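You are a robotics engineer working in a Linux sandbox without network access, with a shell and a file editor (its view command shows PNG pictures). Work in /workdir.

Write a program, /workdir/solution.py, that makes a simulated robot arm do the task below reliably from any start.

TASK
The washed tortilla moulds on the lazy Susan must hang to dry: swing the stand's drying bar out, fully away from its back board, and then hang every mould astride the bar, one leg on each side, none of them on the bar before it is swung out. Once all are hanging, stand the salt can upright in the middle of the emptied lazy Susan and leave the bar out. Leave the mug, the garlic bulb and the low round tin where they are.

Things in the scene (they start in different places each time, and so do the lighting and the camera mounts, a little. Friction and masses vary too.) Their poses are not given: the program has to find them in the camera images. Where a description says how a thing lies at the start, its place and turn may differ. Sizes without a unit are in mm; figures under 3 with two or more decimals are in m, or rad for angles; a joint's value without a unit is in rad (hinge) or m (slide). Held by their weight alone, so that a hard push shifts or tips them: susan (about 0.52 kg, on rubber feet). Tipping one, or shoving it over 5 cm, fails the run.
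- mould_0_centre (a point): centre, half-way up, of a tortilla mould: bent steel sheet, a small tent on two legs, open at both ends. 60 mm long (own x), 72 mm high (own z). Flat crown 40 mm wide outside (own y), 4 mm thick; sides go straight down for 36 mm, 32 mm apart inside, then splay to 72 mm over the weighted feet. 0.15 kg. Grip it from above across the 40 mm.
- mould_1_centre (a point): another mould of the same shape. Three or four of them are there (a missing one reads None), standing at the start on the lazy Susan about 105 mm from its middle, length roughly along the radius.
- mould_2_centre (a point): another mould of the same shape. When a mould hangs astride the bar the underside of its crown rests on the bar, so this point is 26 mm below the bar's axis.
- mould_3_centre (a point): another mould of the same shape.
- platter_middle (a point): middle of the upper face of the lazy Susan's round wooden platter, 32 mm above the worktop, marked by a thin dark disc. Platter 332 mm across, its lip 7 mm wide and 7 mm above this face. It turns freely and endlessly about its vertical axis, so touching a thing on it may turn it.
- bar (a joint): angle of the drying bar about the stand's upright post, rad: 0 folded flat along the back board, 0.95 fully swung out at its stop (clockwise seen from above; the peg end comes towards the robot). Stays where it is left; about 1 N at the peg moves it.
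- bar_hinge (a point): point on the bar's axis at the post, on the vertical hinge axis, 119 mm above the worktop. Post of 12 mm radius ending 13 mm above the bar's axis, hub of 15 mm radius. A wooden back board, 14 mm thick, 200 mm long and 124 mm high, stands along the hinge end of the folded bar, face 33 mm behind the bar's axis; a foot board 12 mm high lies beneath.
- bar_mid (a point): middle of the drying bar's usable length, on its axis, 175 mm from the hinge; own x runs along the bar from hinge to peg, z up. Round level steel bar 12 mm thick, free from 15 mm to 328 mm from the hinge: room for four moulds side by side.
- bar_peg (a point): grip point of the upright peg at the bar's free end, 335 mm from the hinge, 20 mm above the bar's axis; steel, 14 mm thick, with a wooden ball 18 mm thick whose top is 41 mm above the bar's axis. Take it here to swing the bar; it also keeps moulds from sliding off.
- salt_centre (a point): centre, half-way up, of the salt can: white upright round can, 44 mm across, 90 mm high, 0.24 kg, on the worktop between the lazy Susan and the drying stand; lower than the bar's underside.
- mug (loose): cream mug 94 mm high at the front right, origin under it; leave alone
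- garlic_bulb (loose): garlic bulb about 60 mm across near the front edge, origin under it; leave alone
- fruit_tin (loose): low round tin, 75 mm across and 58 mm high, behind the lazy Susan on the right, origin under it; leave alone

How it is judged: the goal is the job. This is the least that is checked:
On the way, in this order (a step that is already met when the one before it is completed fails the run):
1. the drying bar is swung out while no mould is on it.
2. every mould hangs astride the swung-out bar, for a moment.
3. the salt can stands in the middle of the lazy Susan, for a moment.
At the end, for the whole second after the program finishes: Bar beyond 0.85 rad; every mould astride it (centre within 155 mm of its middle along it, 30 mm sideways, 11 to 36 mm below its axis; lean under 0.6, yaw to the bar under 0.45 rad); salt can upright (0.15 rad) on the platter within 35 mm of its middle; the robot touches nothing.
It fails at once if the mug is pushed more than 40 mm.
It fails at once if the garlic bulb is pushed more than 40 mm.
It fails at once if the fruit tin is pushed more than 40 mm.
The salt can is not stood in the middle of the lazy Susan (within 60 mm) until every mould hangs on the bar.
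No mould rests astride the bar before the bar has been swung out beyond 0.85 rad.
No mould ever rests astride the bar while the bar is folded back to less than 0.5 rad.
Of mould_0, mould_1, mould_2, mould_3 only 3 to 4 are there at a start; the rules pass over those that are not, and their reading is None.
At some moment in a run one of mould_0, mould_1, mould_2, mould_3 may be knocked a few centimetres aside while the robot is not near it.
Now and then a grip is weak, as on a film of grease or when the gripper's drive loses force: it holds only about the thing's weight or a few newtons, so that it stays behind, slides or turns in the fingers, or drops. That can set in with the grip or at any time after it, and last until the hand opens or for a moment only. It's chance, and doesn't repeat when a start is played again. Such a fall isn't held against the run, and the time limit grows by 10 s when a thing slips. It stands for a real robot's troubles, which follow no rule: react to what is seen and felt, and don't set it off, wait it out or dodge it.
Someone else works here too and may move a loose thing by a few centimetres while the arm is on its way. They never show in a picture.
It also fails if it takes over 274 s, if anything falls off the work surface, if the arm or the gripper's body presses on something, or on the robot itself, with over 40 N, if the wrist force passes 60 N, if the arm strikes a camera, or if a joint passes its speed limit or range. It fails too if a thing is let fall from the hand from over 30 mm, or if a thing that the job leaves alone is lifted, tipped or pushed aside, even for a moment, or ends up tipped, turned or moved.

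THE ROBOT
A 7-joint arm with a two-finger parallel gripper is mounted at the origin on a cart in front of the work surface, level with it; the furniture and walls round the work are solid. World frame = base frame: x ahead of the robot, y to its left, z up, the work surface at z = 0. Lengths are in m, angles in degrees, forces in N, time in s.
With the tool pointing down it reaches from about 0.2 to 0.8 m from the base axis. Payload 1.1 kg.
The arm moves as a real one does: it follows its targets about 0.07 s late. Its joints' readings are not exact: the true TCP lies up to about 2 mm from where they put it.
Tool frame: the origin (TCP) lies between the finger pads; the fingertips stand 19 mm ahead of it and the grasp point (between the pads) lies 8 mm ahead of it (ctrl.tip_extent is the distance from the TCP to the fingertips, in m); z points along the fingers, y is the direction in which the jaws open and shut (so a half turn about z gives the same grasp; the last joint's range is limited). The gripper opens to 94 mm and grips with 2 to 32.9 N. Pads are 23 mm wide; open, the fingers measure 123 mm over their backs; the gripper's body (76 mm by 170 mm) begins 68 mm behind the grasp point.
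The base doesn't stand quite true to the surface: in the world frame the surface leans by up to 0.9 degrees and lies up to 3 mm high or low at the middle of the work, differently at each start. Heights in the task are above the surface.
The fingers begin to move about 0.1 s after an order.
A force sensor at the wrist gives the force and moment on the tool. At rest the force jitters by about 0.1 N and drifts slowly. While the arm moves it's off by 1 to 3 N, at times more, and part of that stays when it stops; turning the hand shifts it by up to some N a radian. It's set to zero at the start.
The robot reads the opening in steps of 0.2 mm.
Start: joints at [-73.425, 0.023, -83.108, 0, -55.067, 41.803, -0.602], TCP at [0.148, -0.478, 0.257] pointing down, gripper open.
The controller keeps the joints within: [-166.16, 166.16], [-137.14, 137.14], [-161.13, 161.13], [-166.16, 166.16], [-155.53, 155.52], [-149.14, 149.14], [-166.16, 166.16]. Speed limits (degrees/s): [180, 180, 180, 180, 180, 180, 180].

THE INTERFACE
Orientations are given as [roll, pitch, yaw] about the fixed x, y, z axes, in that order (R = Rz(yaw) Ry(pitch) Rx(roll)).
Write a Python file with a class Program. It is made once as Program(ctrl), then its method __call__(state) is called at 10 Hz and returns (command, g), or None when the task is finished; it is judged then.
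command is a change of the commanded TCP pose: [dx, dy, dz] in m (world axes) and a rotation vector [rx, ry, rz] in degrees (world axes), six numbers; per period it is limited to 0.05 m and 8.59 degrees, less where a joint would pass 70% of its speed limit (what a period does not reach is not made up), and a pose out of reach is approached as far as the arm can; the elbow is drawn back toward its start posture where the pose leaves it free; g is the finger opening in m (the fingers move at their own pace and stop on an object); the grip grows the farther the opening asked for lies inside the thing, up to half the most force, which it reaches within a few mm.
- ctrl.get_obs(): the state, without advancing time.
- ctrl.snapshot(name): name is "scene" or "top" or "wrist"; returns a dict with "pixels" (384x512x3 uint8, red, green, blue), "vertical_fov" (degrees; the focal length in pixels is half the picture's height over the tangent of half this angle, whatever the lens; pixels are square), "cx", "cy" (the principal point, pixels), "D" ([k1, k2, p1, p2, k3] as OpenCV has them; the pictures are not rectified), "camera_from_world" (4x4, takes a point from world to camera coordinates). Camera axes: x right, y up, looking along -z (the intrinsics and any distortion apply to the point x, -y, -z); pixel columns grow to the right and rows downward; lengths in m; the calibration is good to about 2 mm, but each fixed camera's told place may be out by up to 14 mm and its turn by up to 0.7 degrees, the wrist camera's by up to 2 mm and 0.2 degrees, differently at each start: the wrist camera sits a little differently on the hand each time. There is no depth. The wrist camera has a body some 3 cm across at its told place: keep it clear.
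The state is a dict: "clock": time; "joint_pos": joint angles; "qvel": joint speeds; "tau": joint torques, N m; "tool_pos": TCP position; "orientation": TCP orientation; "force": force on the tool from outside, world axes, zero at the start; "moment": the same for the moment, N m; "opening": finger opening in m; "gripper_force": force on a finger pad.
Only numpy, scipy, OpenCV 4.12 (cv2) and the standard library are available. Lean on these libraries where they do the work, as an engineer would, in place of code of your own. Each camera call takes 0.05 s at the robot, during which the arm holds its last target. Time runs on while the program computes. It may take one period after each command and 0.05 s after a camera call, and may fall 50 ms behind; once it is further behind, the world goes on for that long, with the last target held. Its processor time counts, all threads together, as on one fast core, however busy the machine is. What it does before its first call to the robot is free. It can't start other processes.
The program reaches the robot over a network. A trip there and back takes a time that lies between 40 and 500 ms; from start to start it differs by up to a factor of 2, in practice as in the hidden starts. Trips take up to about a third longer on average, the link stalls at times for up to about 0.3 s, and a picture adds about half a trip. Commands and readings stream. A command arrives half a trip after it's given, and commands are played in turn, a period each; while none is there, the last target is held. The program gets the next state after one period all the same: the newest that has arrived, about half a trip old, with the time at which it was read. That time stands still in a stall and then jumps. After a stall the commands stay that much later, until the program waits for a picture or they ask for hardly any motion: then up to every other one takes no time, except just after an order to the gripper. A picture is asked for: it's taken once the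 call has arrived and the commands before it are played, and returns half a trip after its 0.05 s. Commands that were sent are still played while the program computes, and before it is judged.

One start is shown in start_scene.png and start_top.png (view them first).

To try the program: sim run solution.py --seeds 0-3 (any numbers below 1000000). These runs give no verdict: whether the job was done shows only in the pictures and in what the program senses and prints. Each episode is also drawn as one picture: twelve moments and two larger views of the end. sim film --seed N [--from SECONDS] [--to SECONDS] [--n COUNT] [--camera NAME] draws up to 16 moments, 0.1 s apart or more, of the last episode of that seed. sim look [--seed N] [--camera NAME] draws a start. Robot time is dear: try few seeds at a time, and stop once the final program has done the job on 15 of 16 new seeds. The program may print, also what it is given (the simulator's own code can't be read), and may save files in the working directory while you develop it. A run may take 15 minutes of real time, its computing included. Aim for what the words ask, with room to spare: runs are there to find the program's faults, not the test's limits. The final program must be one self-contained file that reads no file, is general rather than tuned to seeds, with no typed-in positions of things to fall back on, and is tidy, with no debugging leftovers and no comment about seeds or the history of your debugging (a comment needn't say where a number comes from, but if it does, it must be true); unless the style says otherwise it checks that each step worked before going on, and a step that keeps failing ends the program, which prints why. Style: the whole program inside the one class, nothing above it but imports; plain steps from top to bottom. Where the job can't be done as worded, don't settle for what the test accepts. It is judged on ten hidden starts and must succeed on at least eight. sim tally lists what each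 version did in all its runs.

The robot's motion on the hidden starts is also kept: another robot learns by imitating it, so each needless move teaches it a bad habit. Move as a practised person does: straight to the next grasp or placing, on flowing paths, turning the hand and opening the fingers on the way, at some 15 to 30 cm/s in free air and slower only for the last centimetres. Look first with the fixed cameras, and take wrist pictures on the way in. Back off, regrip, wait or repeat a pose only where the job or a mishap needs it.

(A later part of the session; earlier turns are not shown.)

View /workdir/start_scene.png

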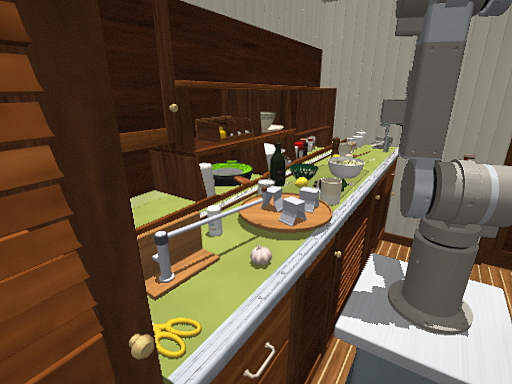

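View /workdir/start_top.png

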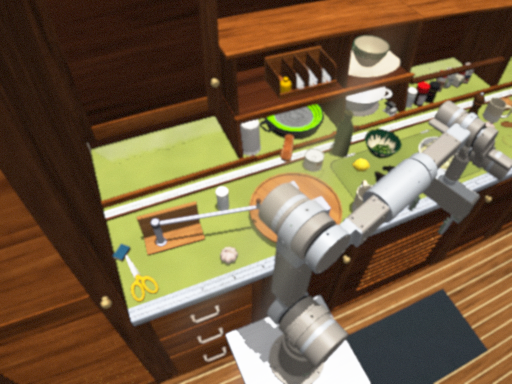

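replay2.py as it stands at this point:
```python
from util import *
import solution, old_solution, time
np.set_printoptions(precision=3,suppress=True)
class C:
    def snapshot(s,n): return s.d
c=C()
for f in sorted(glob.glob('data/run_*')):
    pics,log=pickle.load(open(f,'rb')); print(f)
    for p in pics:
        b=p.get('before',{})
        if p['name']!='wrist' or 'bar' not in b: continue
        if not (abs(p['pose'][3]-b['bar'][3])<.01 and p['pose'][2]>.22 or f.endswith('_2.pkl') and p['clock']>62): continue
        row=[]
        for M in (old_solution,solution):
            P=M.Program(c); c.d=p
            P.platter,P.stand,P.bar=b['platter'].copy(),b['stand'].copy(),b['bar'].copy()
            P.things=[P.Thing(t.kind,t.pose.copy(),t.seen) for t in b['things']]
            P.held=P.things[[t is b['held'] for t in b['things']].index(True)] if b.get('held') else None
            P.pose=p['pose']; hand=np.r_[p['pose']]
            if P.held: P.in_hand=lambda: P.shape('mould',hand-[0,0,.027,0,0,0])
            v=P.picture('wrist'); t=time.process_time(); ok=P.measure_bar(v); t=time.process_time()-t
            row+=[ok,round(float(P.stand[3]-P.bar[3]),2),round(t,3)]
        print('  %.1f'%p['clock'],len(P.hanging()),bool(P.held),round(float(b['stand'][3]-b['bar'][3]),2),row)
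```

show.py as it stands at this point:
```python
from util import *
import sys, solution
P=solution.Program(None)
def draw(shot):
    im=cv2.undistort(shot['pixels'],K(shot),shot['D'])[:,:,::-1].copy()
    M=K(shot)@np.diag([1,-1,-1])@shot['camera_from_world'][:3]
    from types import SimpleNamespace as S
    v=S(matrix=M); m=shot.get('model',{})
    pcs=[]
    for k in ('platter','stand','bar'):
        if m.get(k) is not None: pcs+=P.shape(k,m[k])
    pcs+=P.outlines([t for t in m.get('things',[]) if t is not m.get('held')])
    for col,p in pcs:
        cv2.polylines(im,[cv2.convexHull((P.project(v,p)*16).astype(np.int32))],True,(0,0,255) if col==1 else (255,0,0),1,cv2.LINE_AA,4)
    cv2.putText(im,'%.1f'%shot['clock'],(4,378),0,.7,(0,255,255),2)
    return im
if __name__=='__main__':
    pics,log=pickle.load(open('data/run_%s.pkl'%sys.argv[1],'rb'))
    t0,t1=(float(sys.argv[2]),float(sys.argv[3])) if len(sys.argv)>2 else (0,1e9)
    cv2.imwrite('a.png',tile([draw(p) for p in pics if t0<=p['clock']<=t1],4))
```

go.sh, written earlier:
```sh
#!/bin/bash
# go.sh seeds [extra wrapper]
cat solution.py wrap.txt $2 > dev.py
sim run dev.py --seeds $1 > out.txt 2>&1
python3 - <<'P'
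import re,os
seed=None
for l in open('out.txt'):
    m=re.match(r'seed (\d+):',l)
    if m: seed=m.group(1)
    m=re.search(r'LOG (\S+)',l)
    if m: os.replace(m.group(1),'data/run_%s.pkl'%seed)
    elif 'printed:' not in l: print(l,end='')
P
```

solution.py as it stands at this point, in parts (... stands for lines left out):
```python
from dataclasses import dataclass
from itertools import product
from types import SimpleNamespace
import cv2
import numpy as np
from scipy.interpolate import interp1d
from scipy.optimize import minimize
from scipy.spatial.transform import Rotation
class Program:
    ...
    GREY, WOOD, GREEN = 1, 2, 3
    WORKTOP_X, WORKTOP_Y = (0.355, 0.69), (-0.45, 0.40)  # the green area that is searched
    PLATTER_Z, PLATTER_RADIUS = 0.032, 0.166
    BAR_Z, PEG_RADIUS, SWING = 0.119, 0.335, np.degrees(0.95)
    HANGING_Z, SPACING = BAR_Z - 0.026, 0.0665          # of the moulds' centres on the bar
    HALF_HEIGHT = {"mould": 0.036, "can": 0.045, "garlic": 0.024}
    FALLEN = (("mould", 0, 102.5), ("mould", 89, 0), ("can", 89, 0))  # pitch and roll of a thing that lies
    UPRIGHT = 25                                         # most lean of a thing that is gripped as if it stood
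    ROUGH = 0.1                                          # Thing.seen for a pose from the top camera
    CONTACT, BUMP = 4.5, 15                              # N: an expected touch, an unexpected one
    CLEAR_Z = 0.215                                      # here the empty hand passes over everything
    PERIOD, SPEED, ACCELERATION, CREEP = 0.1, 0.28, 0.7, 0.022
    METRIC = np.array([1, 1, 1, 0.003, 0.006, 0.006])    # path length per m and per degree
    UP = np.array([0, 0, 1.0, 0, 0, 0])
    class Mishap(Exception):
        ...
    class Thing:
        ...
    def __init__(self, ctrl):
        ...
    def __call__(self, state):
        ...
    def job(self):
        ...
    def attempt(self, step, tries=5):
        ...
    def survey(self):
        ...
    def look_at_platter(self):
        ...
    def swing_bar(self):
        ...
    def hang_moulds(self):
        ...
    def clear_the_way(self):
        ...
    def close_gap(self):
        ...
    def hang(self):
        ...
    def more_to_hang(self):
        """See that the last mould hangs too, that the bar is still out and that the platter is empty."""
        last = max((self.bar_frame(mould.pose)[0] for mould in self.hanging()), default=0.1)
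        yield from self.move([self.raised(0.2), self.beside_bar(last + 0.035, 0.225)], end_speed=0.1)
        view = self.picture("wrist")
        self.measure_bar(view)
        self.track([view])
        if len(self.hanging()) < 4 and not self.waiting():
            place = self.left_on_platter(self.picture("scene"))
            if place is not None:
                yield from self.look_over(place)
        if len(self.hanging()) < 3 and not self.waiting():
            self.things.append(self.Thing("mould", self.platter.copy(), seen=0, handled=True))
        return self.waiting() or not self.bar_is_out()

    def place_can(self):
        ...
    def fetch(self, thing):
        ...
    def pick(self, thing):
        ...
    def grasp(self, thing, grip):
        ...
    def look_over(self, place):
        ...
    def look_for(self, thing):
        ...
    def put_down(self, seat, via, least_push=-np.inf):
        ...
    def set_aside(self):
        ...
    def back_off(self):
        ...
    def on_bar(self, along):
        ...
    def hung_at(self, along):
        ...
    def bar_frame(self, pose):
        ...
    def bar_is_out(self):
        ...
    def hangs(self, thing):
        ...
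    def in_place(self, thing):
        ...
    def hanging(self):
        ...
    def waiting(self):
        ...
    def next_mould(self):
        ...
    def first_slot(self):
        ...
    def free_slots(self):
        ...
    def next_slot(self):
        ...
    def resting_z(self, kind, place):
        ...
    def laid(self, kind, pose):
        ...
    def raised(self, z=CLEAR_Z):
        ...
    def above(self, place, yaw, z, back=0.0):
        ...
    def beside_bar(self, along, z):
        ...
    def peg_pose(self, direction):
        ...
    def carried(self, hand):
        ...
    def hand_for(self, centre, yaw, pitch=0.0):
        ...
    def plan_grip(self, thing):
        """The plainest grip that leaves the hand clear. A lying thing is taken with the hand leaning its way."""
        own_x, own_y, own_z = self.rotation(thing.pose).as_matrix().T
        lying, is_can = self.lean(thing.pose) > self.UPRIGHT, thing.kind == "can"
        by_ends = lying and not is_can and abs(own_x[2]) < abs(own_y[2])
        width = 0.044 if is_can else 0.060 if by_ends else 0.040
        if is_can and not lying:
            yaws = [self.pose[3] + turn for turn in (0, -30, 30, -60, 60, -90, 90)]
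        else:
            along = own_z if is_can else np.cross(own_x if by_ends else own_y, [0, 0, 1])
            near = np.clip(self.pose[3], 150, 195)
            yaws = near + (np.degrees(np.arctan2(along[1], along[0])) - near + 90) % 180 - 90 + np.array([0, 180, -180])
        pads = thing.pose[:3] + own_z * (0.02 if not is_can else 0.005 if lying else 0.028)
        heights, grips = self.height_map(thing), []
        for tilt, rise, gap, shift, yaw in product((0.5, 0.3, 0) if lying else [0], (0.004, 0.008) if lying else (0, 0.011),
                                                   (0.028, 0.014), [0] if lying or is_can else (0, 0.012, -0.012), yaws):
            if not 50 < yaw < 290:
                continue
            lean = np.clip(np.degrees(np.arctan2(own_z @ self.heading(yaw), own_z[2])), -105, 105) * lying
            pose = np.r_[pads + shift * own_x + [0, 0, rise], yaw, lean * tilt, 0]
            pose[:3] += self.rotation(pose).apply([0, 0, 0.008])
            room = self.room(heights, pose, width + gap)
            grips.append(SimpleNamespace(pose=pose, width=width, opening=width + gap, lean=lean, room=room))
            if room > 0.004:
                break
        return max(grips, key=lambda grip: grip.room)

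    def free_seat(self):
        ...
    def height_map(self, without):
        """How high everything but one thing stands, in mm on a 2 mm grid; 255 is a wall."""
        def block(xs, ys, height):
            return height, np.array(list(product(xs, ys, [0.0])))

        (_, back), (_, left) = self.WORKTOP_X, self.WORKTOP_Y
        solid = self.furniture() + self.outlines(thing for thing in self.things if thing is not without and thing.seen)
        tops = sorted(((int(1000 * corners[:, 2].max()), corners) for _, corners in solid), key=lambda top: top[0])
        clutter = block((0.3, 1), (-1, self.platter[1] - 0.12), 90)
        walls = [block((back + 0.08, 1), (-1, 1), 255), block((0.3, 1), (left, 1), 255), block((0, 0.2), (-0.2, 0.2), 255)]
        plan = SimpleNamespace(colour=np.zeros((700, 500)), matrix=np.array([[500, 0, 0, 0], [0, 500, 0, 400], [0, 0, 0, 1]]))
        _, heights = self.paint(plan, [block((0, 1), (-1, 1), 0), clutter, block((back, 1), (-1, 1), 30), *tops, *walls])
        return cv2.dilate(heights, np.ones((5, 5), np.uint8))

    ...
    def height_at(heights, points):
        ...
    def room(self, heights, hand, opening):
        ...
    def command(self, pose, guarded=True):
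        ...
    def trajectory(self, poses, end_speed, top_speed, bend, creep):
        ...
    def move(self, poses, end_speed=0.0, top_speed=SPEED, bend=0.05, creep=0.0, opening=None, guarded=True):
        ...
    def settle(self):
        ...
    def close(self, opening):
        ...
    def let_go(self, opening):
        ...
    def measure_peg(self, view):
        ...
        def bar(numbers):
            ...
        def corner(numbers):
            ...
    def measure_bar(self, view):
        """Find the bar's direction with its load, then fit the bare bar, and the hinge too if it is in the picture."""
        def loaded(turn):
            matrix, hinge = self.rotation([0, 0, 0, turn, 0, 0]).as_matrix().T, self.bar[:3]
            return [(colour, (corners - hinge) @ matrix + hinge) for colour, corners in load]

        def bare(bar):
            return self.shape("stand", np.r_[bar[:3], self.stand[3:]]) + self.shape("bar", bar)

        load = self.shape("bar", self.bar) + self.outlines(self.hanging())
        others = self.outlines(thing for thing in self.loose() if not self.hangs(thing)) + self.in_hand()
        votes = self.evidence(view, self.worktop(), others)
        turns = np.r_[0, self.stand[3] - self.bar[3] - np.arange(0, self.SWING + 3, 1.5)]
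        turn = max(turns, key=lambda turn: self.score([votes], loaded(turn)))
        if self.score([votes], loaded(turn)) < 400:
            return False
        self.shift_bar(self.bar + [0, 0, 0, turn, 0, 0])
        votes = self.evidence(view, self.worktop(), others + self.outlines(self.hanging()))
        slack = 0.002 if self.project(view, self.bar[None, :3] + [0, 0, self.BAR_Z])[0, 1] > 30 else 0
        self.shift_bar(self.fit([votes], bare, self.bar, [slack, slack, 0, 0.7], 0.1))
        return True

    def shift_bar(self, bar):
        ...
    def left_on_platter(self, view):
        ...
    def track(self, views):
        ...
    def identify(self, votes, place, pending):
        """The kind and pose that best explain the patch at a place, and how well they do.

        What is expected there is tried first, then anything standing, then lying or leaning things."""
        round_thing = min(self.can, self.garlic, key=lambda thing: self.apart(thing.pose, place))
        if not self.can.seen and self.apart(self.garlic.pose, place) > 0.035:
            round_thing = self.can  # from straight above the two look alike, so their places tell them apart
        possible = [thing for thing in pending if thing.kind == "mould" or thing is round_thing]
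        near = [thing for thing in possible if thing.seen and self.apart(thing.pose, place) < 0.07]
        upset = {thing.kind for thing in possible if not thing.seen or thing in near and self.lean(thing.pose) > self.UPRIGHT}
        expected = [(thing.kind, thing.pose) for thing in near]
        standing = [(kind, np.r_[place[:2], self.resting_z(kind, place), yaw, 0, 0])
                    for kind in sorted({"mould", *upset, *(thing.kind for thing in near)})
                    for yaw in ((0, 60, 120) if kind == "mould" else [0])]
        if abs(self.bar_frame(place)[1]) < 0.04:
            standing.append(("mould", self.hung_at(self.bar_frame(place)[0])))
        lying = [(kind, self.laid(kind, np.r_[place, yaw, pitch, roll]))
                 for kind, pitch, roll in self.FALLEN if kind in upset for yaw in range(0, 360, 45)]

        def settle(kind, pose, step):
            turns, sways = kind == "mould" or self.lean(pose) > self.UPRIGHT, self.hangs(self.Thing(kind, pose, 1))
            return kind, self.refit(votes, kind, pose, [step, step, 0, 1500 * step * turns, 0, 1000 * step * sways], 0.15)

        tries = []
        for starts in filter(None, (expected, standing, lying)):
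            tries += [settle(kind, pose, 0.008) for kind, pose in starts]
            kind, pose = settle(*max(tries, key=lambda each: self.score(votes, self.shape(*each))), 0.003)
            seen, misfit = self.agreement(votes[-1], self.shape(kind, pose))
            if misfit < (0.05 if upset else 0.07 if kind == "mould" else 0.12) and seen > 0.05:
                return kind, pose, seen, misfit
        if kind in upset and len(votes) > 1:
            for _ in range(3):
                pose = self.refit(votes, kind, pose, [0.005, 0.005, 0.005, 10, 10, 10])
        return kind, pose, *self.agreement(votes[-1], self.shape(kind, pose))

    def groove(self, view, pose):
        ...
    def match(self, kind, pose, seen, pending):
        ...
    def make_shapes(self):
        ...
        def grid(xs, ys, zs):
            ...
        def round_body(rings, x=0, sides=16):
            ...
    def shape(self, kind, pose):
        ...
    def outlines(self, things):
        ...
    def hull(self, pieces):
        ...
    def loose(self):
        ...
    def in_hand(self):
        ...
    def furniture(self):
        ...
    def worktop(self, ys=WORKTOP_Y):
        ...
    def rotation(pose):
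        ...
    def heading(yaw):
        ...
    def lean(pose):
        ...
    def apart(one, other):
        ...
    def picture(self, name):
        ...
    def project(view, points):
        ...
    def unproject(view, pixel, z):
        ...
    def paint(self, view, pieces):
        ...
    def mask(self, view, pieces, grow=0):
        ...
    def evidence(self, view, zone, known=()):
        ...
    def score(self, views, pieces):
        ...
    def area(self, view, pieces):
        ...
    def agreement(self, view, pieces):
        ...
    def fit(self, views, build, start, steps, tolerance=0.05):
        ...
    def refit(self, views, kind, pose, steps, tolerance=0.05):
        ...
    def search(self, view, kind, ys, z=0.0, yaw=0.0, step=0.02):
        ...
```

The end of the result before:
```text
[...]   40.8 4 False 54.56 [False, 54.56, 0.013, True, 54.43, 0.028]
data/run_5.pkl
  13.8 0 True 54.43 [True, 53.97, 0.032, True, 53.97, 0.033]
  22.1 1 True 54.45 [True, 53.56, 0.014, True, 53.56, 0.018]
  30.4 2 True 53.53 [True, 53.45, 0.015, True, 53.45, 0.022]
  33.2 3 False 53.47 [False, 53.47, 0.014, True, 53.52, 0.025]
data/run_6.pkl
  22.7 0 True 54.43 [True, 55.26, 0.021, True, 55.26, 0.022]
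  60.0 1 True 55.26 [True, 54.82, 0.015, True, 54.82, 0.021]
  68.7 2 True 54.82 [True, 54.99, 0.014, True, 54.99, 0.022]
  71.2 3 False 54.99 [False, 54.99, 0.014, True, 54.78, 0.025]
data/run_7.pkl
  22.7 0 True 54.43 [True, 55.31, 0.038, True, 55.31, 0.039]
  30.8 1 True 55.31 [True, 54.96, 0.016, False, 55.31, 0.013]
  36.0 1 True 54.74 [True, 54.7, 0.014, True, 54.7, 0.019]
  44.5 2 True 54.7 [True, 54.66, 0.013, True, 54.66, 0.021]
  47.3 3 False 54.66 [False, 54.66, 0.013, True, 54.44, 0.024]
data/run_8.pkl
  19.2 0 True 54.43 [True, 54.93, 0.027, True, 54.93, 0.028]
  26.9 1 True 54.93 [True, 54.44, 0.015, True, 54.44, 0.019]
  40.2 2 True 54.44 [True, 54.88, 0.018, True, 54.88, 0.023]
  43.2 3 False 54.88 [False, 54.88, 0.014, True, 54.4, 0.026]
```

```bash
cd /workdir && python3 - <<'P'
s=open('solution.py').read()
s=s.replace('''        turn = max(turns, key=lambda turn: self.score([votes], loaded(turn)))
        if self.score([votes], loaded(turn)) < 400:
            return False
        self.shift_bar(self.bar + [0, 0, 0, turn, 0, 0])
''','''        bar = self.bar + [0, 0, 0, max(turns, key=lambda turn: self.score([votes], loaded(turn))), 0, 0]
        if self.score([votes], self.shape("bar", bar)) < 400:
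            return False
        self.shift_bar(bar)
''')
open('solution.py','w').write(s)
P
python3 replay2.py | grep -A6 run_7; python3 show.py 7 25 40
```

View /workdir/a.png

```text
data/run_7.pkl
  22.7 0 True 54.43 [True, 55.31, 0.036, True, 55.31, 0.037]
  30.8 1 True 55.31 [True, 54.96, 0.014, True, 54.96, 0.018]
  36.0 1 True 54.74 [True, 54.7, 0.017, True, 54.7, 0.032]
  44.5 2 True 54.7 [True, 54.66, 0.021, True, 54.66, 0.034]
  47.3 3 False 54.66 [False, 54.66, 0.022, True, 54.44, 0.038]
data/run_8.pkl
```

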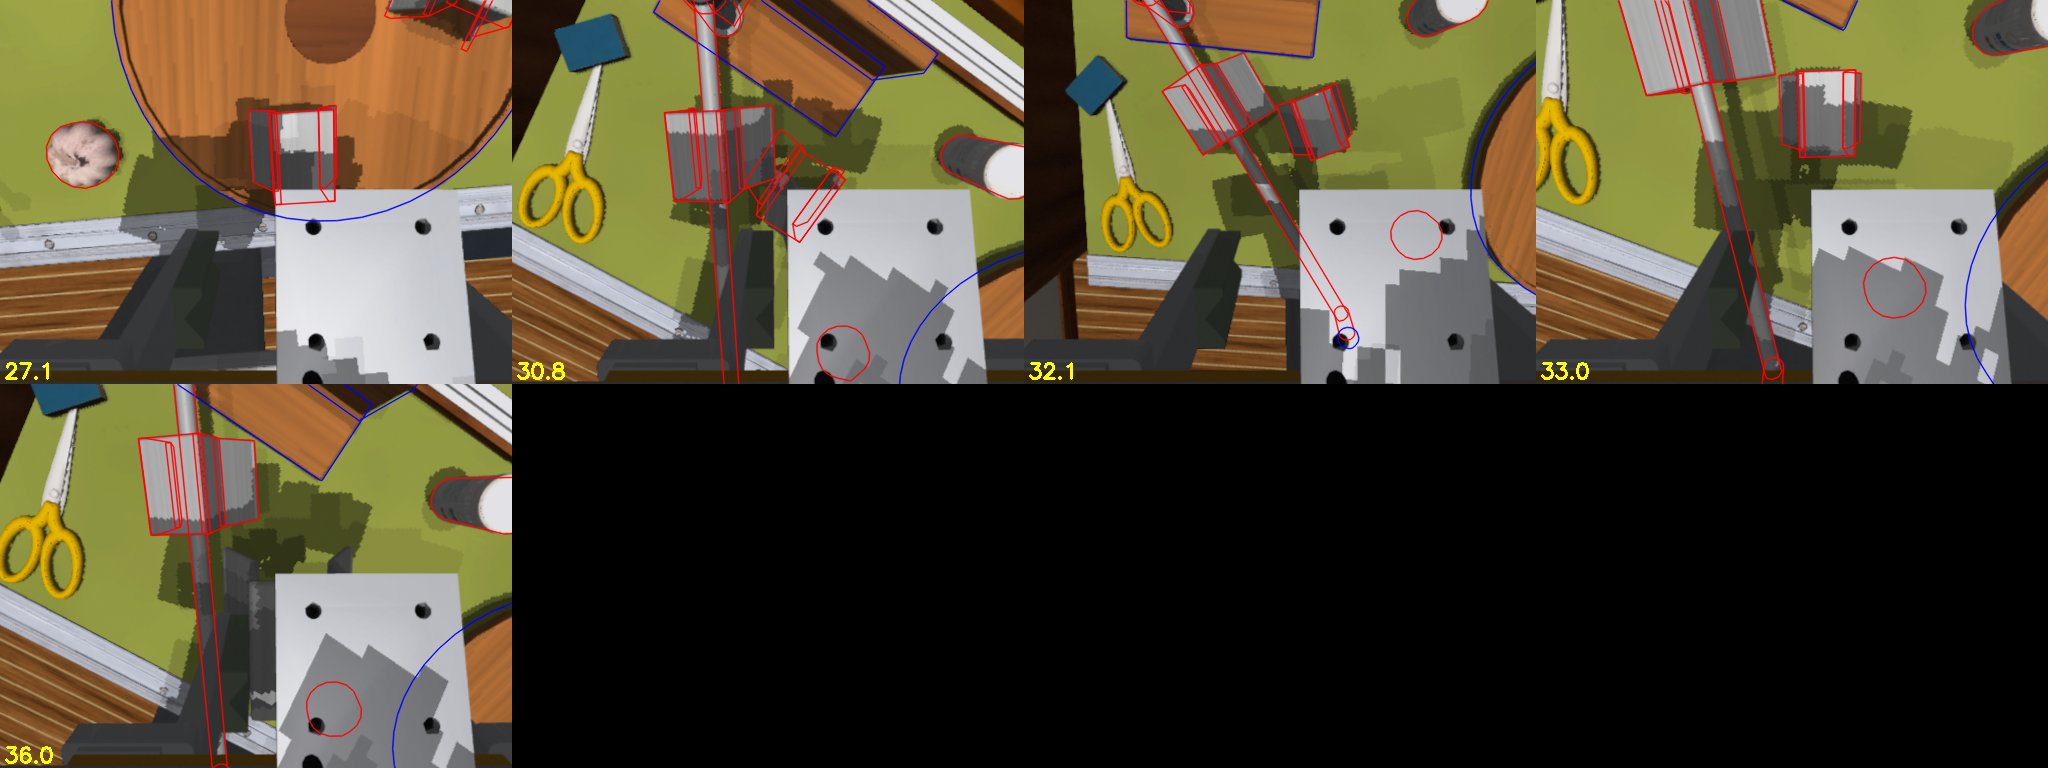

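```bash
cd /workdir && cat > fold.txt <<'P'
_P2 = Program
class Program(_P2):
    """Test rig: folds the bar back a little once all moulds hang."""
    _done = False
    def hang(s):
        yield from super().hang()
        if not s.waiting() and not s._done:
            s._done = True; g = s.peg_pose(s.bar[3]); s.log('RIG fold')
            yield from s.move([s.raised(), g + .06 * s.UP, g], opening=.05)
            yield from s.close(.02)
            yield from s.move([s.peg_pose(s.bar[3] + a) for a in (2, 4, 6)], top_speed=.05)
            yield from s.let_go(.05)
            yield from s.move([s.raised(), s.beside_bar(.25, .225)])
P
./go.sh 2 fold.txt; python3 show.py 2 36 200
```

View /workdir/a.png

```text
seed 2: ran (61.93 s, 0.8 s of it while the program computed)
  peaks (forces smoothed over 0.04 s; joint_speed as a share of its limit): {'wrist_N': 16.88, 'joint_speed': 0.5}; upsets: ['salt was moved 19 mm at 5.9 s', 'mould_3 knocked at 47.8 s']
    8.4 swung 0.0015
    14.5 bar True 56.1846
    16.4 seated 0.006
    25.0 seated 0.001
    34.4 seated 0.0008
    43.5 seated -0.0002
    43.5 RIG fold
    48.2 bar True 48.4375
    49.2 bar True 48.525
    52.7 swung -0.0838
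    59.1 seated -0.0027
    Done: 4 moulds hang on the bar and the can stands on the lazy Susan.
    60.1 final can [0.002  0.0003] hung [0.2462 0.0004 0.1184 0.0014 0.1812 0.0008 0.0617 0.0003]
seed 2 drawn, picture: /workdir/pics/film_35_2.png
1 run
```

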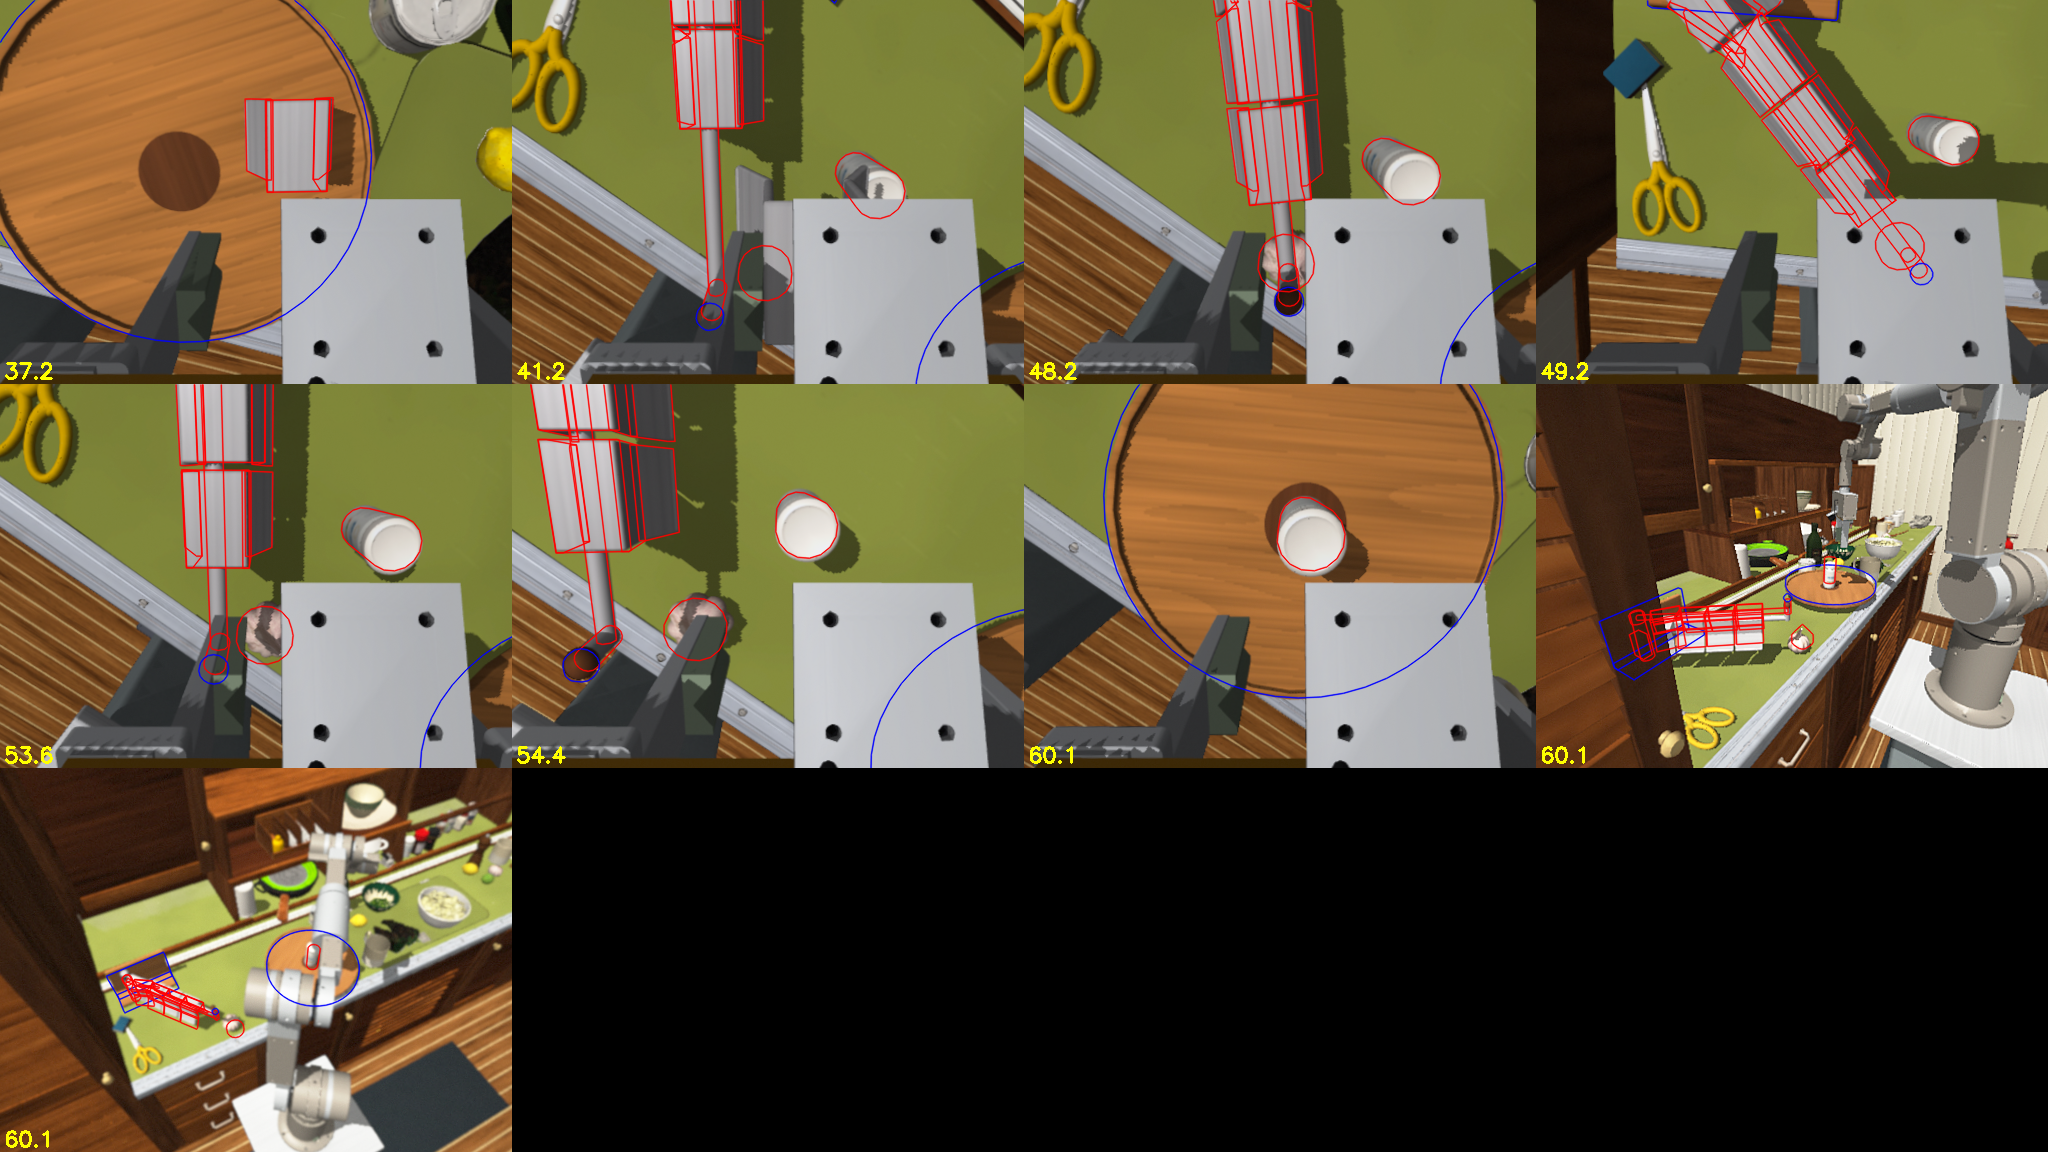

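```bash
cd /workdir && awk 'length>120{print FILENAME":"FNR": "length": "$0}' solution.py; python3 -m pyflakes solution.py 2>&1 | head; python3 - <<'P'
import re
s=open('/workdir/solution.py').read()
for n in re.findall(r'def (\w+)\(',s):
    if len(re.findall(r'\b'+n+r'\b',s))<2: print('unused',n)
for n in set(re.findall(r'\b[A-Z][A-Z_]{1,}\b',s)):
    if len(re.findall(r'\b'+n+r'\b',s))<2: print('once',n)
P
```

```text
solution.py:116: 126:         yield from self.move([self.raised(), self.above(self.on_bar(along), 185, z, back=0.045)], end_speed=0.1, opening=0.05)
solution.py:323: 124:         return thing.kind == "mould" and thing.seen > 0 and 0 < along < self.PEG_RADIUS and abs(aside) < 0.025 and z > 0.075
solution.py:406: 124:         for tilt, rise, gap, shift, yaw in product((0.5, 0.3, 0) if lying else [0], (0.004, 0.008) if lying else (0, 0.011),
solution.py:407: 121:                                                    (0.028, 0.014), [0] if lying or is_can else (0, 0.012, -0.012), yaws):
solution.py:425: 126:         places = product(np.arange(0.41, 0.64, 0.02), np.arange(self.platter[1] - 0.1, self.WORKTOP_Y[1] - 0.14, 0.02), [0.0])
solution.py:447: 123:         walls = [block((back + 0.08, 1), (-1, 1), 255), block((0.3, 1), (left, 1), 255), block((0, 0.2), (-0.2, 0.2), 255)]
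solution.py:448: 126:         plan = SimpleNamespace(colour=np.zeros((700, 500)), matrix=np.array([[500, 0, 0, 0], [0, 500, 0, 400], [0, 0, 0, 1]]))
solution.py:449: 121:         _, heights = self.paint(plan, [block((0, 1), (-1, 1), 0), clutter, block((back, 1), (-1, 1), 30), *tops, *walls])
solution.py:573: 122:         tries = [self.fit([votes], corner, np.r_[x, y, self.stand[3] + turn], [0.004, 0.004, 2], 0.1) for turn in (0, -3)]
solution.py:664: 126:         upset = {thing.kind for thing in possible if not thing.seen or thing in near and self.lean(thing.pose) > self.UPRIGHT}
solution.py:676: 122:             return kind, self.refit(votes, kind, pose, [step, step, 0, 1500 * step * turns, 0, 1000 * step * sways], 0.15)
unused __init__
unused __call__
once INTER_LINEAR
once FILLED
once RETR_EXTERNAL
once MORPH_OPEN
once MORPH_ELLIPSE
once CHAIN_APPROX_SIMPLE
```

```bash
cd /workdir && python3 - <<'P'
s=open('solution.py').read()
def rep(a,b):
    global s
    assert s.count(a)==1,a
    s=s.replace(a,b)
rep('''        yield from self.move([self.raised(), self.above(self.on_bar(along), 185, z, back=0.045)], end_speed=0.1, opening=0.05)
''','''        look = self.above(self.on_bar(along), 185, z, back=0.045)
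        yield from self.move([self.raised(), look], end_speed=0.1, opening=0.05)
''')
rep('''        return thing.kind == "mould" and thing.seen > 0 and 0 < along < self.PEG_RADIUS and abs(aside) < 0.025 and z > 0.075
''','''        astride = 0 < along < self.PEG_RADIUS and abs(aside) < 0.025 and z > 0.075
        return thing.kind == "mould" and thing.seen > 0 and astride
''')
rep('''        heights, grips = self.height_map(thing), []
        for tilt, rise, gap, shift, yaw in product((0.5, 0.3, 0) if lying else [0], (0.004, 0.008) if lying else (0, 0.011),
                                                   (0.028, 0.014), [0] if lying or is_can else (0, 0.012, -0.012), yaws):
''','''        tilts, rises = ((0.5, 0.3, 0), (0.004, 0.008)) if lying else ([0], (0, 0.011))
        shifts = [0] if lying or is_can else (0, 0.012, -0.012)
        heights, grips = self.height_map(thing), []
        for tilt, rise, gap, shift, yaw in product(tilts, rises, (0.028, 0.014), shifts, yaws):
''')
rep('''        places = product(np.arange(0.41, 0.64, 0.02), np.arange(self.platter[1] - 0.1, self.WORKTOP_Y[1] - 0.14, 0.02), [0.0])
        for place in sorted(map(np.array, places), key=lambda place: self.apart(place, self.pose)):
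            ground = self.height_at(heights, place + ring)
            if np.ptp(ground) > 0 or ground[0] > 0.05 or 0.1 < self.apart(place, self.platter) < 0.2 \\
                    or abs(self.bar_frame(place)[1]) < 0.09 or kind == "can" and self.waiting() and ground[0] > 0.01:
                continue
''','''        xs, ys = np.arange(0.41, 0.64, 0.02), np.arange(self.platter[1] - 0.1, self.WORKTOP_Y[1] - 0.14, 0.02)
        highest = 0.01 if kind == "can" and self.waiting() else 0.05  # the can stays off the platter until last
        for place in sorted(map(np.array, product(xs, ys, [0.0])), key=lambda place: self.apart(place, self.pose)):
            ground = self.height_at(heights, place + ring)
            by_rim, by_bar = 0.1 < self.apart(place, self.platter) < 0.2, abs(self.bar_frame(place)[1]) < 0.09
            if np.ptp(ground) > 0 or ground[0] > highest or by_rim or by_bar:
                continue
''')
rep('''        clutter = block((0.3, 1), (-1, self.platter[1] - 0.12), 90)
        walls = [block((back + 0.08, 1), (-1, 1), 255), block((0.3, 1), (left, 1), 255), block((0, 0.2), (-0.2, 0.2), 255)]
        plan = SimpleNamespace(colour=np.zeros((700, 500)), matrix=np.array([[500, 0, 0, 0], [0, 500, 0, 400], [0, 0, 0, 1]]))
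        _, heights = self.paint(plan, [block((0, 1), (-1, 1), 0), clutter, block((back, 1), (-1, 1), 30), *tops, *walls])
''','''        ground = [block((0, 1), (-1, 1), 0),
                  block((0.3, 1), (-1, self.platter[1] - 0.12), 90),  # the things to the right of the platter
                  block((back, 1), (-1, 1), 30)]                      # the ledge behind the worktop
        walls = [block((back + 0.08, 1), (-1, 1), 255), block((0.3, 1), (left, 1), 255),
                 block((0, 0.2), (-0.2, 0.2), 255)]                   # the shelf, the cupboard, the robot's base
        from_above = np.array([[500, 0, 0, 0], [0, 500, 0, 400], [0, 0, 0, 1]])
        _, heights = self.paint(SimpleNamespace(colour=np.zeros((700, 500)), matrix=from_above), ground + tops + walls)
''')
rep('''        tries = [self.fit([votes], corner, np.r_[x, y, self.stand[3] + turn], [0.004, 0.004, 2], 0.1) for turn in (0, -3)]
''','''        tries = [self.fit([votes], corner, np.r_[x, y, yaw], [0.004, 0.004, 2], 0.1) for yaw in self.stand[3] - [0, 3]]
''')
rep('''        upset = {thing.kind for thing in possible if not thing.seen or thing in near and self.lean(thing.pose) > self.UPRIGHT}
''','''        upset = {thing.kind for thing in possible
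                 if not thing.seen or thing in near and self.lean(thing.pose) > self.UPRIGHT}
''')
rep('''            return kind, self.refit(votes, kind, pose, [step, step, 0, 1500 * step * turns, 0, 1000 * step * sways], 0.15)
''','''            steps = step * np.array([1, 1, 0, 1500 * turns, 0, 1000 * sways])
            return kind, self.refit(votes, kind, pose, steps, 0.15)
''')
rep('''        if len(self.hanging()) < 3 and not self.waiting():
''','''        if len(self.hanging()) < 3 and not self.waiting():  # there are at least three, so one is lost
''')
rep('''        def settle(kind, pose, step):''','''        def refine(kind, pose, step):''')
rep('''tries += [settle(kind''','''tries += [refine(kind''')
rep('''kind, pose = settle(*max''','''kind, pose = refine(*max''')
open('solution.py','w').write(s)
P
awk 'length>120{print FILENAME":"FNR": "length": "$0}' solution.py
python3 - <<'P'
import numpy as np
print(np.float64(270.)-[0,3], np.compress(.008*np.array([1,1,0,1500,0,0]),.008*np.array([1,1,0,1500,0,0])))
P
sim run solution.py --seeds 100-103
```

```text
[270. 267.] [8.0e-03 8.0e-03 1.2e+01]
seed 100: ran (53.28 s, 0.35 s of it while the program computed)
  peaks (forces smoothed over 0.04 s; joint_speed as a share of its limit): {'wrist_N': 16.73, 'joint_speed': 0.5}; upsets: ['mould_3 knocked at 7.1 s']
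  printed:
    9.6 s, hang_moulds: the mould is not where it was
    Done: 4 moulds hang on the bar and the can stands on the lazy Susan.
seed 101: ran (44.51 s, 0.1 s of it while the program computed)
  peaks (forces smoothed over 0.04 s; joint_speed as a share of its limit): {'wrist_N': 13.45, 'joint_speed': 0.51}; upsets: ['mould_0 knocked at 28.4 s']
  printed:
    11.6 s, hang_moulds: the mould slipped
    Done: 3 moulds hang on the bar and the can stands on the lazy Susan.
seed 102: ran (47.32 s, 0.16 s of it while the program computed)
  peaks (forces smoothed over 0.04 s; joint_speed as a share of its limit): {'wrist_N': 10.93, 'joint_speed': 0.51}; upsets: ['salt was moved 26 mm at 4.5 s', 'mould_2 knocked at 15.8 s']
  printed:
    Done: 3 moulds hang on the bar and the can stands on the lazy Susan.
seed 103: ran (42.28 s, 0.22 s of it while the program computed)
  peaks (forces smoothed over 0.04 s; joint_speed as a share of its limit): {'wrist_N': 15.87, 'joint_speed': 0.52}; upsets: ['salt was moved 18 mm at 3.3 s', 'mould_2 knocked at 20.8 s']
  printed:
    Done: 3 moulds hang on the bar and the can stands on the lazy Susan.
seed 100 drawn, picture: /workdir/pics/film_39_100.png
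seed 101 drawn, picture: /workdir/pics/film_39_101.png
seed 102 drawn, picture: /workdir/pics/film_39_102.png
seed 103 drawn, picture: /workdir/pics/film_39_103.png
4 run
```

View /workdir/pics/film_39_100.png

View /workdir/pics/film_39_101.png

View /workdir/pics/film_39_102.png

View /workdir/pics/film_39_103.png

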